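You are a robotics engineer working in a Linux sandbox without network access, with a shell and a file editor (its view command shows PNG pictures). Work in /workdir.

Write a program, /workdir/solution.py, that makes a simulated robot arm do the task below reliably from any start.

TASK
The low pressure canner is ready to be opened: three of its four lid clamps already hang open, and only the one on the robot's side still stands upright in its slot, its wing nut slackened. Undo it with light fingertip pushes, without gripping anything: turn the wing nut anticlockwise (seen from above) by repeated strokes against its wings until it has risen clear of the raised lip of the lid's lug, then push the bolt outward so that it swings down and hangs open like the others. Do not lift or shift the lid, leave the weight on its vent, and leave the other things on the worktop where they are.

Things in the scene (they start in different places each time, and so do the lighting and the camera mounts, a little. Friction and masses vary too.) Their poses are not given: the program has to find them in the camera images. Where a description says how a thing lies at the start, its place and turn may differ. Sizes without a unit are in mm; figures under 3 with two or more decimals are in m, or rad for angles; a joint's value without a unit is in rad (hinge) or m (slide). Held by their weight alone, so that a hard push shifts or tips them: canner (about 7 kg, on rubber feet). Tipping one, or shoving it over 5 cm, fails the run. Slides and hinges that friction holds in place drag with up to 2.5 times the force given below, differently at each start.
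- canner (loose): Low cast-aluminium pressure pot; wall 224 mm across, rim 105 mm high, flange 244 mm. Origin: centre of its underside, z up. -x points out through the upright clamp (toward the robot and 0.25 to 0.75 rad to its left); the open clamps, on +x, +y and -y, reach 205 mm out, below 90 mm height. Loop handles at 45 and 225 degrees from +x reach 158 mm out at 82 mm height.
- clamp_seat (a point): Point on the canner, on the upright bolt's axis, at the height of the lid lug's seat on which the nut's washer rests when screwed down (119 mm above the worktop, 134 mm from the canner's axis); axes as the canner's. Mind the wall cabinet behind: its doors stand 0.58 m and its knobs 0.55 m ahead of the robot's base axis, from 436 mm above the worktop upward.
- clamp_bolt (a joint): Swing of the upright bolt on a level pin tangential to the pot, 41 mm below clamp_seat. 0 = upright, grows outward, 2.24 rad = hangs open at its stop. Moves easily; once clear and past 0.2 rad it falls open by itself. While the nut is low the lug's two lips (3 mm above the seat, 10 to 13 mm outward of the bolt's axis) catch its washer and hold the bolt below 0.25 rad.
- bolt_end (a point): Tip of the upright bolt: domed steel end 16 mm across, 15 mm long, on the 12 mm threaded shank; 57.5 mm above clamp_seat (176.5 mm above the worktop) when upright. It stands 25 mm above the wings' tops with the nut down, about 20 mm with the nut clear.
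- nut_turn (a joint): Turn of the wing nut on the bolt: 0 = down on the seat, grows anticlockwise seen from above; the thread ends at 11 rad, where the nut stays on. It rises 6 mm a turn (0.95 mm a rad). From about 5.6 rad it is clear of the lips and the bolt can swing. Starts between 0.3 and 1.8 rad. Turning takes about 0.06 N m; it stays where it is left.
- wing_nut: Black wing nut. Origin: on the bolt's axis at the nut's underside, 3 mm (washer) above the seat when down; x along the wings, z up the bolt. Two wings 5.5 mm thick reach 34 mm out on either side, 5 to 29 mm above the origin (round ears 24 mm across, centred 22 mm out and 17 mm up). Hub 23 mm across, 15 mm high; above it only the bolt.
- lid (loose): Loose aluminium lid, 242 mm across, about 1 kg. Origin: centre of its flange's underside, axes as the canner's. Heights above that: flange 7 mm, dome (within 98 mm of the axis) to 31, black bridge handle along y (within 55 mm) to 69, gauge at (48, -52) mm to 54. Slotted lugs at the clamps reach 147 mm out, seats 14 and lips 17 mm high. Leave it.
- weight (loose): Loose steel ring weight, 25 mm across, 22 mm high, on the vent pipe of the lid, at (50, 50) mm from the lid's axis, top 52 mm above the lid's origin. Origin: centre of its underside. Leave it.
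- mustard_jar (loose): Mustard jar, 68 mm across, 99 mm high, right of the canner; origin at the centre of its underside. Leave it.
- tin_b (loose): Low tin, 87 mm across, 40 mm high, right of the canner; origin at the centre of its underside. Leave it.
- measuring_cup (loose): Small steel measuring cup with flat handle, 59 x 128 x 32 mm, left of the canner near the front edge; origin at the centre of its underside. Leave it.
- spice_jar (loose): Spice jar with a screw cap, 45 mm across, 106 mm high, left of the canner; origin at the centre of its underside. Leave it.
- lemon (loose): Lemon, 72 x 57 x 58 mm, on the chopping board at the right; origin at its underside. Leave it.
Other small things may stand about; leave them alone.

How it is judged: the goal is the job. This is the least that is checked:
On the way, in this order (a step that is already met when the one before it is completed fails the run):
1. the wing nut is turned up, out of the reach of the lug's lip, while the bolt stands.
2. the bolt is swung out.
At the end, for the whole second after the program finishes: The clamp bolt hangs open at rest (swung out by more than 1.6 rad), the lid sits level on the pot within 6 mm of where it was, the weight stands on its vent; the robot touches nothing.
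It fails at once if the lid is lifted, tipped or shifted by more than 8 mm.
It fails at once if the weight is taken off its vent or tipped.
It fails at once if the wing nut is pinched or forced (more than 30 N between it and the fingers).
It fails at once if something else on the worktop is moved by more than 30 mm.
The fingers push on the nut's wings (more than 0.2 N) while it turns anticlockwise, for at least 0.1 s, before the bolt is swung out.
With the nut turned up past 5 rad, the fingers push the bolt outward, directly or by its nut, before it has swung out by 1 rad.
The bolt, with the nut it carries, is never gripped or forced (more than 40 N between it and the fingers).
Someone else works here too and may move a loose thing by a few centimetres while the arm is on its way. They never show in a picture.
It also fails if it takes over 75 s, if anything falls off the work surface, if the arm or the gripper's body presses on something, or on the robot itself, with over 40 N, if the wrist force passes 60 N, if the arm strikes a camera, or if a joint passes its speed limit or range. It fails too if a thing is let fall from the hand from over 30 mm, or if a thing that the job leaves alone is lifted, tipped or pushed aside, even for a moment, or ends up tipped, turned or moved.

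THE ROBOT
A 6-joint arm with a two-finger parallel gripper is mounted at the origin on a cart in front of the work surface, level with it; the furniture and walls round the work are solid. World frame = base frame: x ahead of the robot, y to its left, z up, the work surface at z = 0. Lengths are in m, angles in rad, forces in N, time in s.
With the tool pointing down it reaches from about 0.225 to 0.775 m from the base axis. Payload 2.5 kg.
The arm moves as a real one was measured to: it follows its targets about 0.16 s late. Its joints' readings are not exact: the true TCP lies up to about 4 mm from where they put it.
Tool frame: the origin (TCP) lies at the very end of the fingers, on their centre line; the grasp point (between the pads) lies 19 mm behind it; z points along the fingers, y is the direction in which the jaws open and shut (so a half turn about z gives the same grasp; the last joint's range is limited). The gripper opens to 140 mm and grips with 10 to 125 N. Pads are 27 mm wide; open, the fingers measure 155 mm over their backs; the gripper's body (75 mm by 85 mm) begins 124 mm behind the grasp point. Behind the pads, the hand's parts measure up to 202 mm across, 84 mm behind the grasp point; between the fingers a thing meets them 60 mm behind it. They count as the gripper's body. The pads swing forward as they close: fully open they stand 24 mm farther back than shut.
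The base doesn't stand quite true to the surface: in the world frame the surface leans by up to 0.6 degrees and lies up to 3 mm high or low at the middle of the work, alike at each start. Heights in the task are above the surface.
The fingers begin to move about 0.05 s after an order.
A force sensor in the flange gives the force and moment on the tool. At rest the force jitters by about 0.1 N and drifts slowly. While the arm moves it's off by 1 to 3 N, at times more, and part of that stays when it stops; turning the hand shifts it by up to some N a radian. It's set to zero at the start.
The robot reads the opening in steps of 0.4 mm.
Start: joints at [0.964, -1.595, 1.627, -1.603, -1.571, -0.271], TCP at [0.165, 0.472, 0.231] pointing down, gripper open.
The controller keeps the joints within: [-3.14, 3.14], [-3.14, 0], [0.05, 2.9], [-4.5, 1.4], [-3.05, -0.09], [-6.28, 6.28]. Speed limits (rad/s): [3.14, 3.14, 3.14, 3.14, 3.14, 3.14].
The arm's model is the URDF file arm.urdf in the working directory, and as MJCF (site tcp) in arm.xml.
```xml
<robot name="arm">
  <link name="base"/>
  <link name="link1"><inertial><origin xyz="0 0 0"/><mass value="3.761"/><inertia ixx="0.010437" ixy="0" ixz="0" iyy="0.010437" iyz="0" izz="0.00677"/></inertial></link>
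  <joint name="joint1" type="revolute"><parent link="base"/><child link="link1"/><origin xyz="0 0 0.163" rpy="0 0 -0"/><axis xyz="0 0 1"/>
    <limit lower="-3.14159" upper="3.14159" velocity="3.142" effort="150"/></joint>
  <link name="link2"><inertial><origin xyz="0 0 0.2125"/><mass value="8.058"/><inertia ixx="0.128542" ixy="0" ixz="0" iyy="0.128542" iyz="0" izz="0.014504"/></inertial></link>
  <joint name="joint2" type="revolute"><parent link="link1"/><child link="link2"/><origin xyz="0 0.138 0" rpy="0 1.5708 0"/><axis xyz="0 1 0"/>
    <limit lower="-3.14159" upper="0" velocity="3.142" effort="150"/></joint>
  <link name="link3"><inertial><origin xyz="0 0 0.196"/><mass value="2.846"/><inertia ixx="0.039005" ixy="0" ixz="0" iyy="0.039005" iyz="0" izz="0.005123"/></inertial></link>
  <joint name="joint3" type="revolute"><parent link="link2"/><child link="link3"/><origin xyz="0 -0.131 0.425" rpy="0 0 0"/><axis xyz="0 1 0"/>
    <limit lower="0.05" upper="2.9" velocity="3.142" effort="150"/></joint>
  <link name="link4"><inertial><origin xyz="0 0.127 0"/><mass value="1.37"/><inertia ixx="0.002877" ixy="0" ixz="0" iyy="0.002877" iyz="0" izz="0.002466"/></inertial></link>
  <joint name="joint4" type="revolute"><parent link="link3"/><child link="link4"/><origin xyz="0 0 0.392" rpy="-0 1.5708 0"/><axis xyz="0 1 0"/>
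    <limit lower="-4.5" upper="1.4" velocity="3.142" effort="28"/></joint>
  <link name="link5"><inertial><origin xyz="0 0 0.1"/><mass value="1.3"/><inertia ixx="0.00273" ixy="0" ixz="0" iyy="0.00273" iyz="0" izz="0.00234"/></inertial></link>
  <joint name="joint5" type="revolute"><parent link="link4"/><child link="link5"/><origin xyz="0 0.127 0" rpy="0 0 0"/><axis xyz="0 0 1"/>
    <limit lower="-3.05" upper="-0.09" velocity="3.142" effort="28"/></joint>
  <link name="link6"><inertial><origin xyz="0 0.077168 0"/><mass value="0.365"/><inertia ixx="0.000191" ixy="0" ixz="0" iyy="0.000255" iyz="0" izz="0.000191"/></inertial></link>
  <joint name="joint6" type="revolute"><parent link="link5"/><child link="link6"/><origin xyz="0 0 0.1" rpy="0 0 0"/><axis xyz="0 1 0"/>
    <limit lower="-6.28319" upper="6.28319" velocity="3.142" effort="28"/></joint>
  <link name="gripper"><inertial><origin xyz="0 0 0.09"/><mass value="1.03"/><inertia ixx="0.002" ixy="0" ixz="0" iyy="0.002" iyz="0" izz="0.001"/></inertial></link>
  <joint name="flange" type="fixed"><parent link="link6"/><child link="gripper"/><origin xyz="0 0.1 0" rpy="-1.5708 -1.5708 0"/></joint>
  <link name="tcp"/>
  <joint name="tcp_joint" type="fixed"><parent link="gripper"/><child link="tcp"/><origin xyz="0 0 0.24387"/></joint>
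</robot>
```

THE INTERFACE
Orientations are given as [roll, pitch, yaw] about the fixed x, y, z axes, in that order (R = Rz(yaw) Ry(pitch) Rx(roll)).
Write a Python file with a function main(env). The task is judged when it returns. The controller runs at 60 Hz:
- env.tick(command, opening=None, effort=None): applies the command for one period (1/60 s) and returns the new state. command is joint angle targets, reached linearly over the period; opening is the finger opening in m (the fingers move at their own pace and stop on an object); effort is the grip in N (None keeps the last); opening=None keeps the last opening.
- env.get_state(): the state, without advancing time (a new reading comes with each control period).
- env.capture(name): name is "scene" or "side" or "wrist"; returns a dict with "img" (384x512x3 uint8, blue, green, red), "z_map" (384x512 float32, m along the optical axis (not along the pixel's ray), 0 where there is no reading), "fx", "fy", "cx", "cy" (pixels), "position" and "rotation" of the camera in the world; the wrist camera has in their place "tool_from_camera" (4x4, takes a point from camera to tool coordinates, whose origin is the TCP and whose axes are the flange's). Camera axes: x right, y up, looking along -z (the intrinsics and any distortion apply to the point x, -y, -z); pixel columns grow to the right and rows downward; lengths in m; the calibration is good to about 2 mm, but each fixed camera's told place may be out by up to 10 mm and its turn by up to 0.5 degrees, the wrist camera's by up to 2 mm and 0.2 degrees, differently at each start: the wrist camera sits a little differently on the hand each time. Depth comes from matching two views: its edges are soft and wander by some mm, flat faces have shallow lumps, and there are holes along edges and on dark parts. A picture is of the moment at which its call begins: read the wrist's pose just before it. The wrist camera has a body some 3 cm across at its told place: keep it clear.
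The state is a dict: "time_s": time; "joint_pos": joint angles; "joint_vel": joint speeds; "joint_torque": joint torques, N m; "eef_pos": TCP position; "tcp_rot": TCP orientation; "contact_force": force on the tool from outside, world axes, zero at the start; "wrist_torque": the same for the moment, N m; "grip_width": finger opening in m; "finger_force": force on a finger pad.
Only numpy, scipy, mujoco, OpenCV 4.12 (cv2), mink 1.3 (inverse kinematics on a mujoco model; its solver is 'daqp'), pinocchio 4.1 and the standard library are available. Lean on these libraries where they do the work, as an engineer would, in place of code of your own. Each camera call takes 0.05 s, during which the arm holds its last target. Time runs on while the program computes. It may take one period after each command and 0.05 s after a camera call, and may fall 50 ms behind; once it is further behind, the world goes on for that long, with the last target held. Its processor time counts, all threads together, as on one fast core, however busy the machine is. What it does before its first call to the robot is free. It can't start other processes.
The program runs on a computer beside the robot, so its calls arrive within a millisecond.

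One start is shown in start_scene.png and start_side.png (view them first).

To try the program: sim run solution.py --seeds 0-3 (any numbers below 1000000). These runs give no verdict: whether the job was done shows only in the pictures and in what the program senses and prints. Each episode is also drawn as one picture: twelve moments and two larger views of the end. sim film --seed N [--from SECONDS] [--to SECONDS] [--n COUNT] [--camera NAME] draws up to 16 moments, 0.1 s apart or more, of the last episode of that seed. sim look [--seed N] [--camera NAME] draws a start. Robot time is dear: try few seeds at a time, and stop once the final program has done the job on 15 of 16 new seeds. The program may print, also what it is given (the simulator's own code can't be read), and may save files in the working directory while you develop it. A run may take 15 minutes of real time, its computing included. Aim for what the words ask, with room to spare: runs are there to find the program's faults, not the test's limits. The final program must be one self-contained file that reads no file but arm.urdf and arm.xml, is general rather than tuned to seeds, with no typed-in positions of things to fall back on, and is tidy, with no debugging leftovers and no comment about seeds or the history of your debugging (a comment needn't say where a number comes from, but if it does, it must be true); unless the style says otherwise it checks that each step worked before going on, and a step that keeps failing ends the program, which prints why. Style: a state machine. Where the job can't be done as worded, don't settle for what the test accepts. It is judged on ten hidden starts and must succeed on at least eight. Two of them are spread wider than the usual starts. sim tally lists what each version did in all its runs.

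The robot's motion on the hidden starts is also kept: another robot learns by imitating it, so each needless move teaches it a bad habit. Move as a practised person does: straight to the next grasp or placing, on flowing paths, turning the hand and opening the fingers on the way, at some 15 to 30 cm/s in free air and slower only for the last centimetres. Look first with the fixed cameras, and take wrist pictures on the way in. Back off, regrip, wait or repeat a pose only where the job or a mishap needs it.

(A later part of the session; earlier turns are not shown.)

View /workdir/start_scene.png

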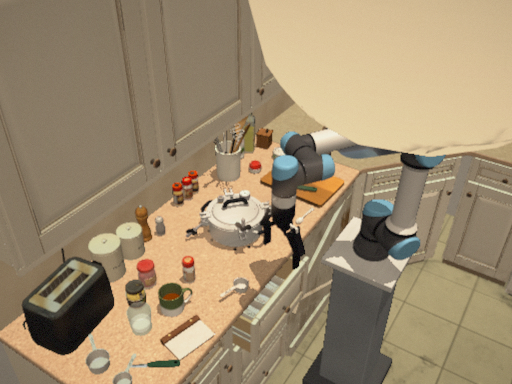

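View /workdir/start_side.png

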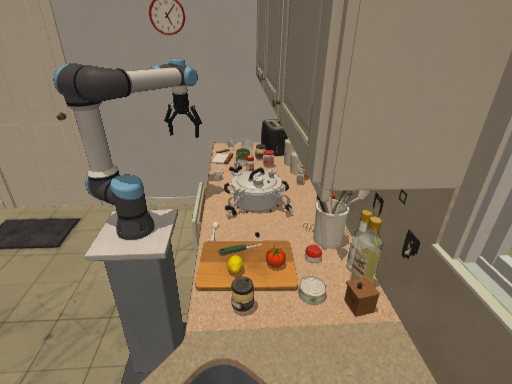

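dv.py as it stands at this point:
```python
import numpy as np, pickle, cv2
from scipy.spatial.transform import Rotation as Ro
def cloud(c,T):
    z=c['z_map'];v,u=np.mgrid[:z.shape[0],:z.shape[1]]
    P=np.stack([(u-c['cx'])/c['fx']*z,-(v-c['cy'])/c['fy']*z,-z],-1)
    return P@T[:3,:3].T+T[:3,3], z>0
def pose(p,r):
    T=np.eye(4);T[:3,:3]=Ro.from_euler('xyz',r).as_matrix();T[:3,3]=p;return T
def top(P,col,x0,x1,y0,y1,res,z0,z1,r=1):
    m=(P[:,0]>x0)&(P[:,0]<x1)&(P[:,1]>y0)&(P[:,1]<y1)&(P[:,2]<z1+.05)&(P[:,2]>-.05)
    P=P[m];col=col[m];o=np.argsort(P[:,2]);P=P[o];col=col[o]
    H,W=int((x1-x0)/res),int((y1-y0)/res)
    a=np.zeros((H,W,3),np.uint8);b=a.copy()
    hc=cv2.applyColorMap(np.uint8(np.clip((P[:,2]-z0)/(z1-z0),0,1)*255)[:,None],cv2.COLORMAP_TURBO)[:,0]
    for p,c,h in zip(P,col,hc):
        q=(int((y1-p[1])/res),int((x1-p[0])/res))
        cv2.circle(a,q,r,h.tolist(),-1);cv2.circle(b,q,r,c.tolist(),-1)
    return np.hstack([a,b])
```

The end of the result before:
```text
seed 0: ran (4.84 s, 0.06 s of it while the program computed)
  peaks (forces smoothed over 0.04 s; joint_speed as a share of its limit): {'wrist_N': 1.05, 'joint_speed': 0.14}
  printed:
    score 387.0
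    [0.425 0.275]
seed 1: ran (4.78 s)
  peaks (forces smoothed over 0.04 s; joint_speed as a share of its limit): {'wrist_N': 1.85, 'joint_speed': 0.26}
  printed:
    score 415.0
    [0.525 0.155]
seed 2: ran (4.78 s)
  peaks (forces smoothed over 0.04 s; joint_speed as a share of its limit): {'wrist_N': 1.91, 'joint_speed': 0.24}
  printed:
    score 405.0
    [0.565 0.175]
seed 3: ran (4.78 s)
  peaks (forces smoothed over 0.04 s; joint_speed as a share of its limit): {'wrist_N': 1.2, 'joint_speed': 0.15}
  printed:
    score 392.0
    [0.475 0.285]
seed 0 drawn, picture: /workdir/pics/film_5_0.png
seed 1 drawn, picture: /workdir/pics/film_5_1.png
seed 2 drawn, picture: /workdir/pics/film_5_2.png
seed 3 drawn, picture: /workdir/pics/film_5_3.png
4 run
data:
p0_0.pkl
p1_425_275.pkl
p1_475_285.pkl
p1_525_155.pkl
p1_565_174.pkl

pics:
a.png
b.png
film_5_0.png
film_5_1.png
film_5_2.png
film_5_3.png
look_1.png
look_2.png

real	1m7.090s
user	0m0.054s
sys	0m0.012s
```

```bash
cd /workdir; cat > v1.py <<'E'
from dv import *
import glob
rows=[];r2=[]
for f in sorted(glob.glob('data/p1_*')):
    d=pickle.load(open(f,'rb'))
    rows.append(np.hstack([d['w'][i][1]['img'] for i in(0,1,3,4)]))
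    s,c=d['w'][3];T=pose(s['eef_pos'],s['tcp_rot'])@c['tool_from_camera'];P,m=cloud(c,T)
    h=cv2.applyColorMap(np.uint8(np.clip((P[...,2]-.09)/.1,0,1)*255),cv2.COLORMAP_TURBO);h[~m]=0
    r2.append(np.hstack([c['img'],h]))
    print(c['tool_from_camera'][:3,3],s['grip_width'],s['finger_force'],c['fx'],c['cx'],c['cy'])
cv2.imwrite('pics/a.png',np.vstack(rows));cv2.imwrite('pics/b.png',np.vstack([np.hstack(r2[:2]),np.hstack(r2[2:])]))
for x,s in d['log'][::6]:print(round(s['time_s'],2),np.round(x,4),s['eef_pos'].round(4),s['contact_force'].round(2),s['grip_width'])
E
python v1.py
```

View /workdir/pics/a.png

View /workdir/pics/b.png

View /workdir/pics/film_5_2.png

```text
[ 0.06698584  0.00693951 -0.22364181] 0.0 0.0 286.8859034274207 253.8815498399178 189.14164149406128
[ 0.0669869   0.00693925 -0.22364051] 0.0 0.0 286.8859034274207 253.8815498399178 189.14164149406128
[ 0.06698599  0.00693905 -0.22363963] 0.0 0.0 286.8859034274207 253.8815498399178 189.14164149406128
[ 0.06698853  0.00693859 -0.22363727] 0.0 0.0 286.8859034274207 253.8815498399178 189.14164149406128
0.12 [0.1649 0.472  0.2312 1.2349] [0.1648 0.4721 0.2312] [-0.2   0.01  0.25] 0.13987
0.22 [0.1694 0.4676 0.2314 1.2322] [0.165  0.4718 0.2312] [-0.41  0.76 -0.1 ] 0.126025
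0.32 [0.1799 0.4574 0.2317 1.2257] [0.1679 0.469  0.2313] [-0.94  0.89 -1.16] 0.101175
0.42 [0.1956 0.4423 0.2322 1.216 ] [0.1758 0.4615 0.2315] [-0.81  0.79 -1.73] 0.07597
0.52 [0.2154 0.4232 0.2329 1.2039] [0.1888 0.4492 0.232 ] [-1.12 -0.47 -1.1 ] 0.05112
0.62 [0.2383 0.401  0.2336 1.1898] [0.2063 0.4326 0.2326] [-0.79  1.51 -0.58] 0.025915
0.72 [0.2635 0.3767 0.2344 1.1743] [0.2275 0.4124 0.2333] [0.31 0.22 1.09] 0.001775
0.87 [0.29   0.3511 0.2353 1.158 ] [0.2628 0.3786 0.2345] [ 2.75 -3.05  0.11] 0.0
0.97 [0.3167 0.3253 0.2362 1.1415] [0.2816 0.3603 0.2351] [-1.62  0.51  2.24] 0.0
1.07 [0.3429 0.3    0.237  1.1255] [0.3047 0.3382 0.2358] [-0.68 -1.04  1.09] 0.0
1.22 [0.3674 0.2763 0.2378 1.1104] [0.3378 0.3061 0.2368] [-1.48 -0.89  0.14] 0.0
1.32 [0.3894 0.255  0.2386 1.0968] [0.3572 0.2872 0.2375] [-1.39 -1.93 -0.61] 0.0
1.47 [0.4079 0.2372 0.2392 1.0854] [0.3876 0.2578 0.2385] [ 2.33 -1.71 -1.55] 0.0
1.57 [0.422  0.2236 0.2396 1.0768] [0.4014 0.2441 0.2389] [-1.12  0.44 -0.02] 0.0
1.67 [0.4306 0.2152 0.2399 1.0715] [0.4147 0.2311 0.2394] [-1.11 -0.56 -0.78] 0.0
1.77 [0.433  0.2129 0.24   1.07  ] [0.425  0.2209 0.2397] [ 0.79 -1.59 -1.13] 0.0
1.87 [0.433  0.2129 0.24   1.07  ] [0.4304 0.2156 0.2399] [ 0.75 -1.27 -0.6 ] 0.0
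1.97 [0.433  0.2129 0.24   1.07  ] [0.4322 0.2137 0.2399] [0.27 0.11 0.05] 0.0
2.07 [0.433  0.2129 0.24   1.07  ] [0.4328 0.2131 0.24  ] [ 0.1  -0.51 -0.18] 0.0
2.17 [0.433  0.2129 0.24   1.07  ] [0.433 0.213 0.24 ] [-0.1  -0.5   0.04] 0.0
2.32 [0.4329 0.2157 0.2383 1.07  ] [0.433  0.2131 0.2399] [-0.36 -0.73  0.27] 0.0
2.42 [0.4326 0.2231 0.2339 1.07  ] [0.433  0.2149 0.2389] [-0.54 -0.81  0.54] 0.0
2.52 [0.4322 0.2334 0.2277 1.07  ] [0.4329 0.2202 0.2356] [-0.05 -1.14 -0.19] 0.0
2.62 [0.4317 0.245  0.2208 1.07  ] [0.4326 0.2287 0.2306] [-0.11 -0.91  0.54] 0.0
2.72 [0.4313 0.2561 0.2141 1.07  ] [0.4321 0.2391 0.2243] [-0.1  -0.54 -0.33] 0.0
2.82 [0.4309 0.2651 0.2086 1.07  ] [0.4317 0.25   0.2177] [-1.32 -1.36 -1.03] 0.0
2.92 [0.4307 0.2704 0.2054 1.07  ] [0.4312 0.2597 0.2119] [-0.02  0.31 -0.57] 0.0
3.02 [0.4307 0.2712 0.205  1.07  ] [0.4308 0.2666 0.2077] [ 0.03 -0.62 -0.51] 0.0
3.12 [0.4307 0.2712 0.205  1.07  ] [0.4307 0.2697 0.2058] [ 0.26 -0.62  0.06] 0.0
3.22 [0.4307 0.2712 0.205  1.07  ] [0.4306 0.2707 0.2052] [ 0.01 -1.28  0.24] 0.0
3.32 [0.4307 0.2712 0.205  1.07  ] [0.4307 0.2711 0.2051] [ 0.09 -1.11  0.67] 0.0
```

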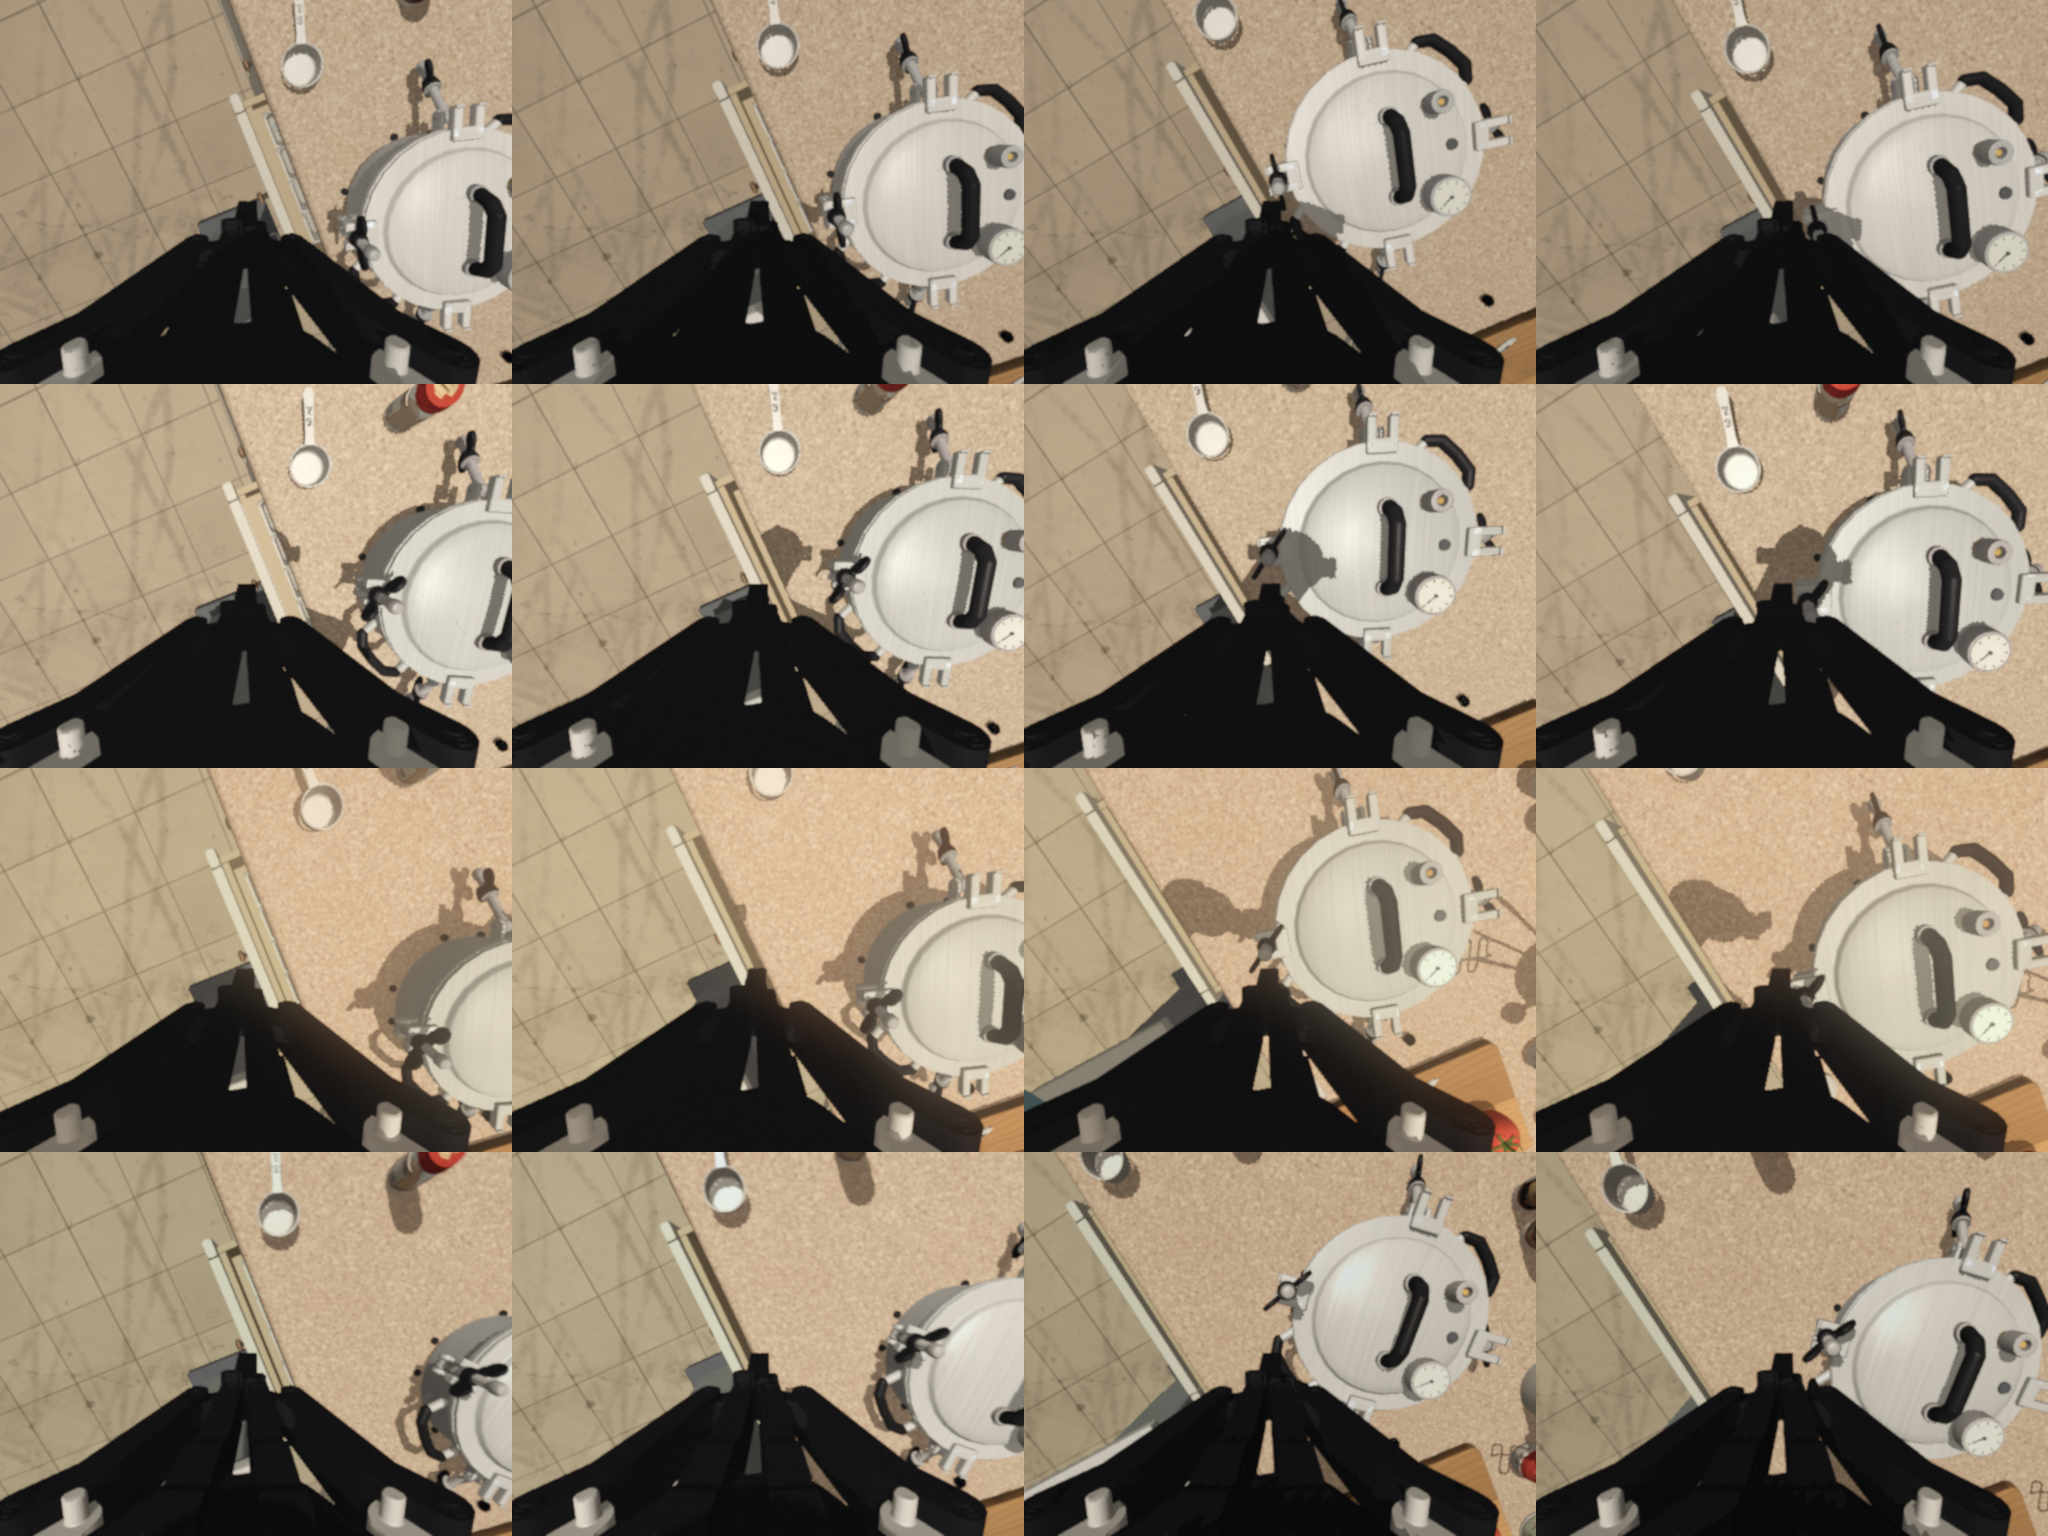

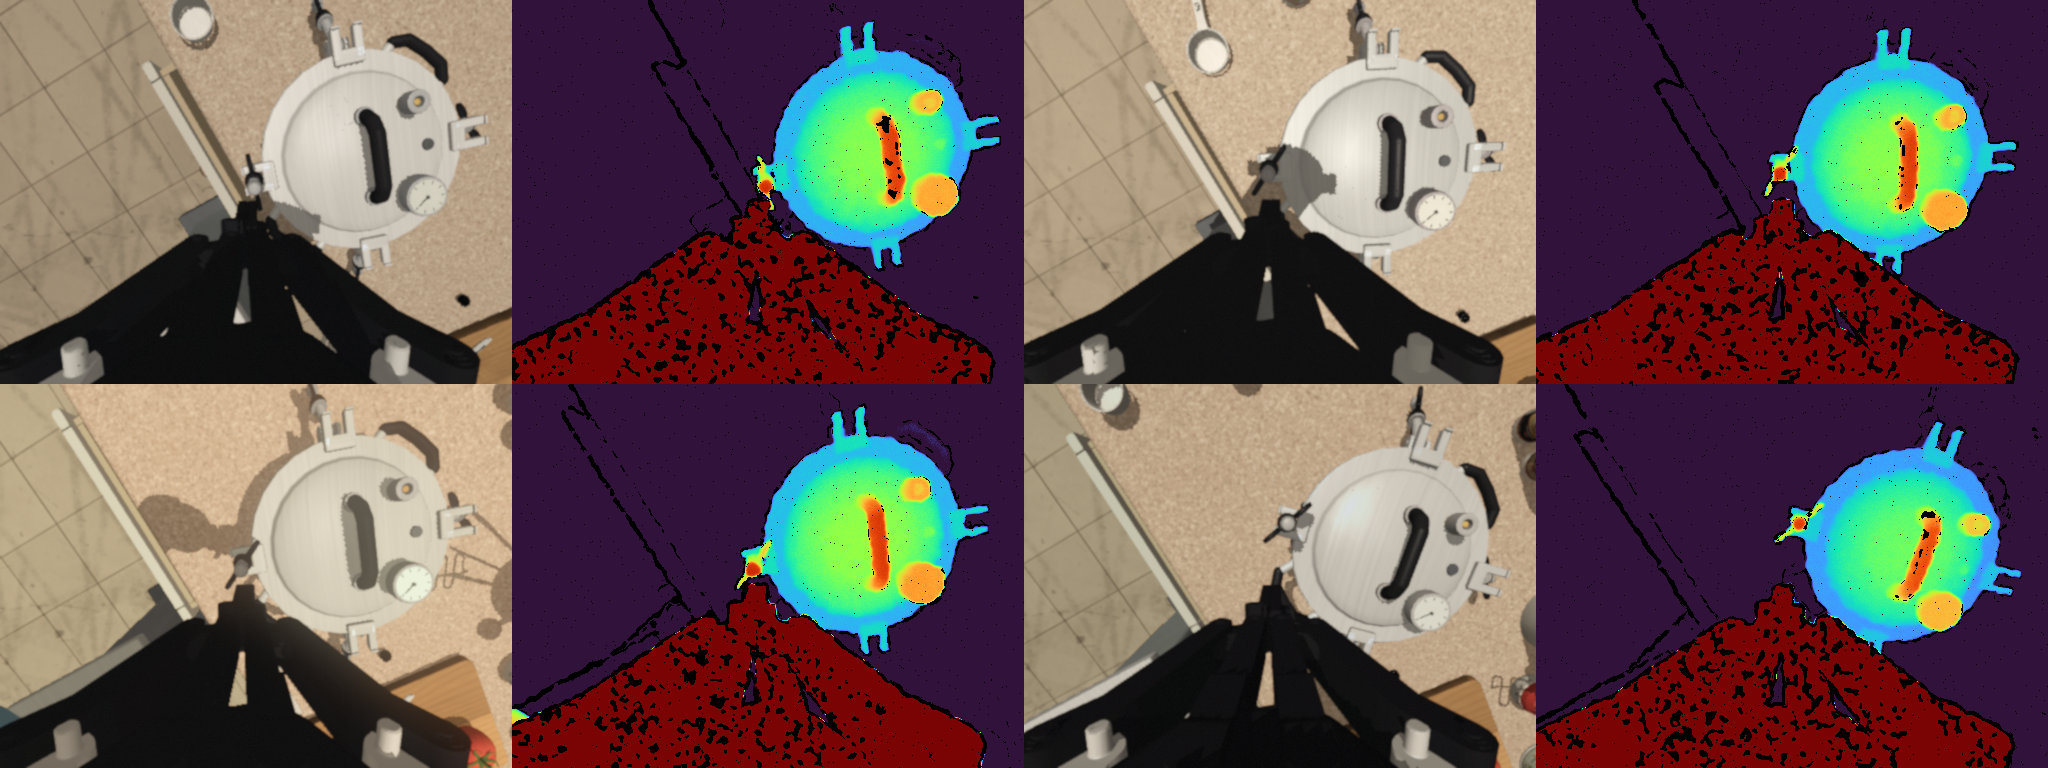

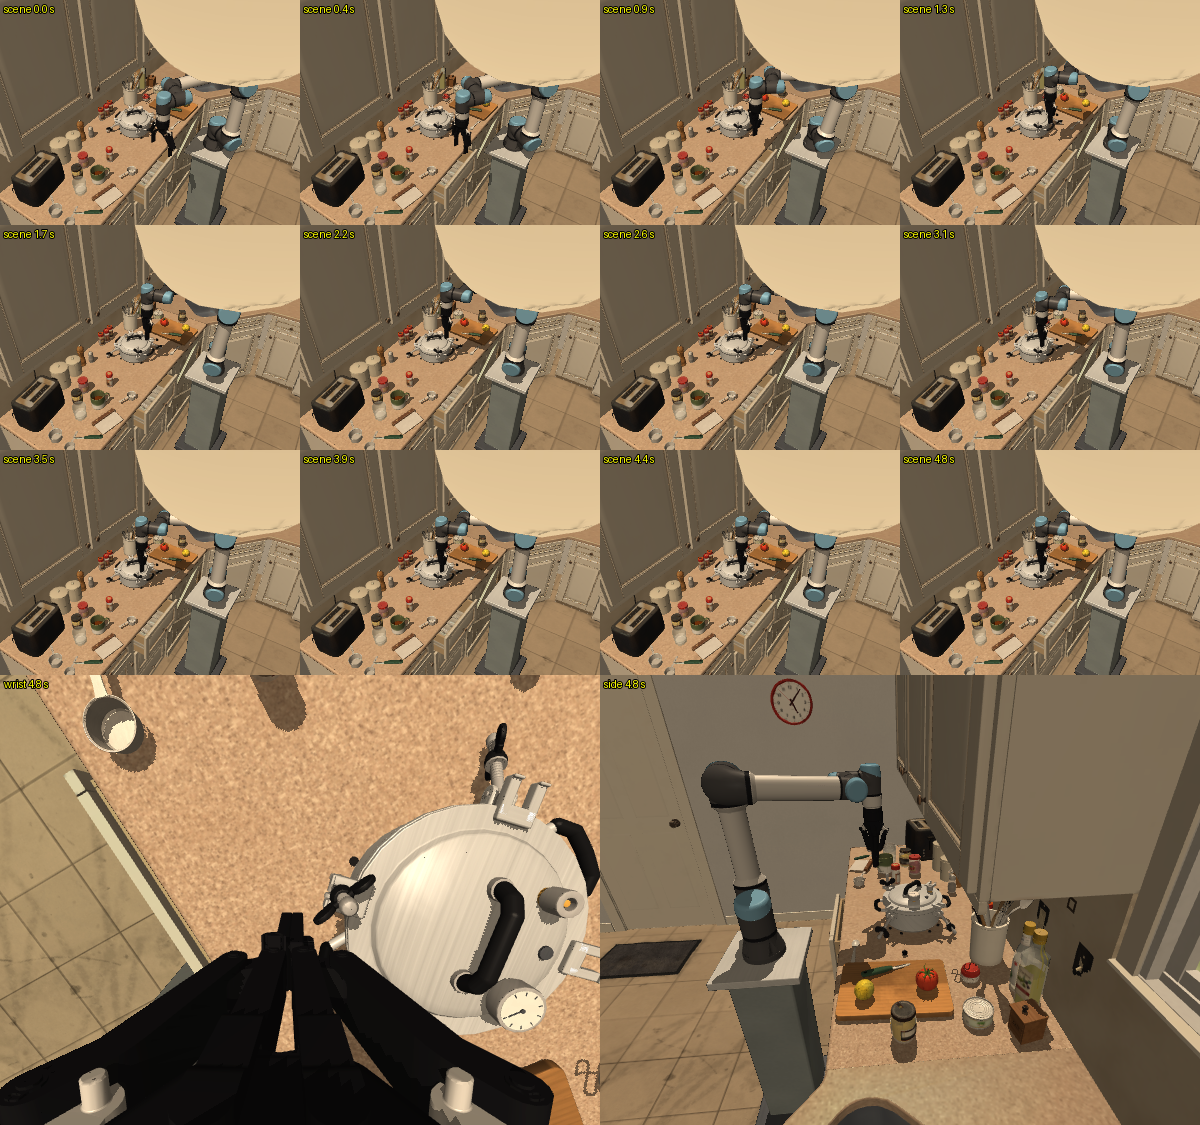

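```bash
cd /workdir; cat > v2.py <<'E'
from dv import *
import glob
from scipy.optimize import least_squares
F=[];ims=[]
for f in sorted(glob.glob('data/p1_*')):
    d=pickle.load(open(f,'rb'));row=[]
    for k,(s,c) in enumerate(d['w']):
        Pt,m=cloud(c,c['tool_from_camera'])
        if k>1:
            q=Pt[m&(Pt[...,2]<.008)];F.append(q);t=q[(q[:,2]>-.02)&(abs(q[:,1])<.012)];print('  tip',np.percentile(t,[2,50,98],axis=0).T.round(4).tolist())
        T=pose(s['eef_pos'],s['tcp_rot'])@c['tool_from_camera'];P,m=cloud(c,T);m&=Pt[...,2]>.015
        c0=np.array([int(x) for x in f[8:-4].split('_')])/1000
        Q=P[m];r=np.hypot(*(Q[:,:2]-c0).T)
        b=Q[(r>.11)&(r<.16)&(Q[:,2]>.165)&(Q[:,2]<.185)]
        if len(b):
            bm=np.median(b,0);b=b[np.hypot(*(b-bm)[:,:2].T)<.012];bm=b.mean(0);print(f,k,len(b),bm.round(4),np.percentile(b[:,2],90).round(4))
        row.append(top(Q,c['img'][m],bm[0]-.05,bm[0]+.0501,bm[1]-.05,bm[1]+.0501,.00025,.11,.18,2)[:400,:400])
        if k==3:
            L=Q[(r<.09)&(Q[:,2]<.14)]
            o=least_squares(lambda p:p[2]-p[3]*((L[:,:2]-p[:2])**2).sum(1)-L[:,2],[*c0,.136,2],loss='cauchy',f_scale=.001).x
            print('dome',o,np.hypot(*(bm[:2]-o[:2])),np.arctan2(*(o[:2]-bm[:2])[::-1]));r=np.hypot(*(Q[:,:2]-o[:2]).T)
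            print([(a,float(np.round(np.median(Q[abs(r-a/1000)<.002,2])*1000,1))) for a in list(range(10,90,10))+list(range(86,130,4))+[200]])
    ims.append(np.hstack(row))
cv2.imwrite('pics/a.png',np.vstack(ims))
F=np.vstack(F);im=np.zeros((800,1400,3),np.uint8)
for a in range(-100,101,10):
    cv2.line(im,(500+a*6,0),(500+a*6,800),(70,0,0));cv2.line(im,(0,700+a*6),(1400,700+a*6),(70,0,0))
for p in F*6000:
    cv2.circle(im,(int(500+p[1]),int(700+p[2])),0,(255,255,255));cv2.circle(im,(int(1100+p[0]),int(700+p[2])),0,(0,255,255))
cv2.imwrite('pics/b.png',im)
E
python v2.py
```

View /workdir/pics/a.png

View /workdir/pics/b.png

```text
data/p1_425_275.pkl 0 162 [0.3011 0.3209 0.1723] 0.1764
data/p1_425_275.pkl 1 160 [0.3008 0.3202 0.1733] 0.177
  tip [[-0.0902, 0.0109, 0.0127], [-0.0084, 0.0012, 0.0085], [-0.0195, -0.0123, 0.0061]]
data/p1_425_275.pkl 2 149 [0.3024 0.3195 0.1739] 0.1777
  tip [[-0.0759, 0.0115, 0.0128], [-0.0076, 0.0036, 0.0086], [-0.0196, -0.0123, 0.0056]]
data/p1_425_275.pkl 3 134 [0.3035 0.3193 0.1741] 0.178
dome [0.42890469 0.2833512  0.13798101 1.64003767] 0.13051202189298908 -0.27932645964024294
[(10, 159.7), (20, 137.2), (30, 136.4), (40, 135.8), (50, 134.2), (60, 132.6), (70, 130.4), (80, 127.9), (86, 125.1), (90, 122.8), (94, 118.2), (98, 114.7), (102, 114.0), (106, 113.8), (110, 114.0), (114, 113.5), (118, 111.7), (122, 106.9), (126, 95.5), (200, 2.2)]
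  tip [[-0.0621, 0.0098, 0.0128], [-0.0085, 0.0039, 0.0086], [-0.019, -0.0094, 0.0046]]
data/p1_425_275.pkl 4 5 [0.2994 0.3343 0.1744] 0.1807
data/p1_475_285.pkl 0 181 [0.3477 0.3485 0.1736] 0.1769
data/p1_475_285.pkl 1 184 [0.3487 0.3474 0.1744] 0.1782
  tip [[0.0078, 0.0133, 0.0141], [-0.0057, 0.0003, 0.0077], [-0.0198, -0.0143, 0.0037]]
data/p1_475_285.pkl 2 162 [0.3501 0.3467 0.1745] 0.1782
  tip [[-0.0518, 0.0126, 0.0141], [-0.0082, 0.0002, 0.0103], [-0.0194, -0.0125, 0.0064]]
data/p1_475_285.pkl 3 134 [0.3511 0.3457 0.1743] 0.1782
dome [0.46753268 0.28943159 0.13832385 1.6324575 ] 0.12934713785617688 -0.4499111263410501
[(10, 158.3), (20, 137.5), (30, 136.9), (40, 136.2), (50, 134.8), (60, 132.9), (70, 131.0), (80, 128.2), (86, 125.2), (90, 122.8), (94, 117.9), (98, 115.1), (102, 114.3), (106, 114.2), (110, 114.5), (114, 114.1), (118, 112.5), (122, 109.7), (126, 101.9), (200, 2.9)]
  tip [[-0.0864, 0.0129, 0.0142], [-0.009, -0.0002, 0.0077], [-0.0194, -0.0118, 0.006]]
data/p1_475_285.pkl 4 115 [0.3523 0.3483 0.1753] 0.1807
data/p1_525_155.pkl 0 169 [0.3882 0.2123 0.1726] 0.1764
data/p1_525_155.pkl 1 158 [0.389 0.211 0.174] 0.1774
  tip [[-0.0485, 0.012, 0.0134], [-0.0083, -0.0004, 0.0103], [-0.0193, -0.0117, 0.0042]]
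data/p1_525_155.pkl 2 145 [0.3913 0.2088 0.1745] 0.1785
  tip [[-0.0614, 0.012, 0.0131], [-0.0084, -0.0007, 0.0105], [-0.0199, -0.0123, 0.0061]]
data/p1_525_155.pkl 3 151 [0.3927 0.2067 0.1753] 0.179
dome [0.51598083 0.16800887 0.13938637 1.61562745] 0.1292063869217882 -0.3043543924065477
[(10, 163.8), (20, 138.9), (30, 137.8), (40, 137.4), (50, 135.8), (60, 133.9), (70, 131.9), (80, 129.2), (86, 126.3), (90, 123.9), (94, 118.6), (98, 116.0), (102, 115.5), (106, 115.3), (110, 115.6), (114, 114.9), (118, 113.7), (122, 110.2), (126, 100.5), (200, 4.5)]
  tip [[-0.0055, 0.0122, 0.0132], [-0.0093, 0.0001, 0.0104], [-0.0196, -0.0122, 0.0039]]
data/p1_525_155.pkl 4 20 [0.3957 0.2176 0.1745] 0.1828
data/p1_565_174.pkl 0 155 [0.4711 0.2591 0.1698] 0.173
data/p1_565_174.pkl 1 157 [0.4727 0.258  0.171 ] 0.1745
  tip [[-0.0521, 0.0106, 0.0115], [-0.0056, 0.0055, 0.0102], [-0.0199, -0.0128, 0.0064]]
data/p1_565_174.pkl 2 164 [0.4739 0.257  0.1721] 0.1748
  tip [[0.0019, 0.0112, 0.0121], [-0.0066, 0.0006, 0.0078], [-0.0196, -0.0129, 0.0053]]
data/p1_565_174.pkl 3 99 [0.4748 0.2563 0.1722] 0.1751
dome [0.57103514 0.16307291 0.1355207  1.72088138] 0.13401376746099972 -0.7697865608554476
[(10, 161.8), (20, 134.6), (30, 133.8), (40, 133.0), (50, 131.8), (60, 129.8), (70, 127.8), (80, 125.1), (86, 122.4), (90, 120.4), (94, 117.0), (98, 112.1), (102, 110.8), (106, 110.9), (110, 111.1), (114, 111.0), (118, 110.2), (122, 104.2), (126, 91.9), (200, -1.1)]
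  tip [[-0.0585, 0.0114, 0.0125], [-0.0072, 0.001, 0.007], [-0.0193, -0.011, 0.0064]]
data/p1_565_174.pkl 4 172 [0.4737 0.257  0.1721] 0.1749
```

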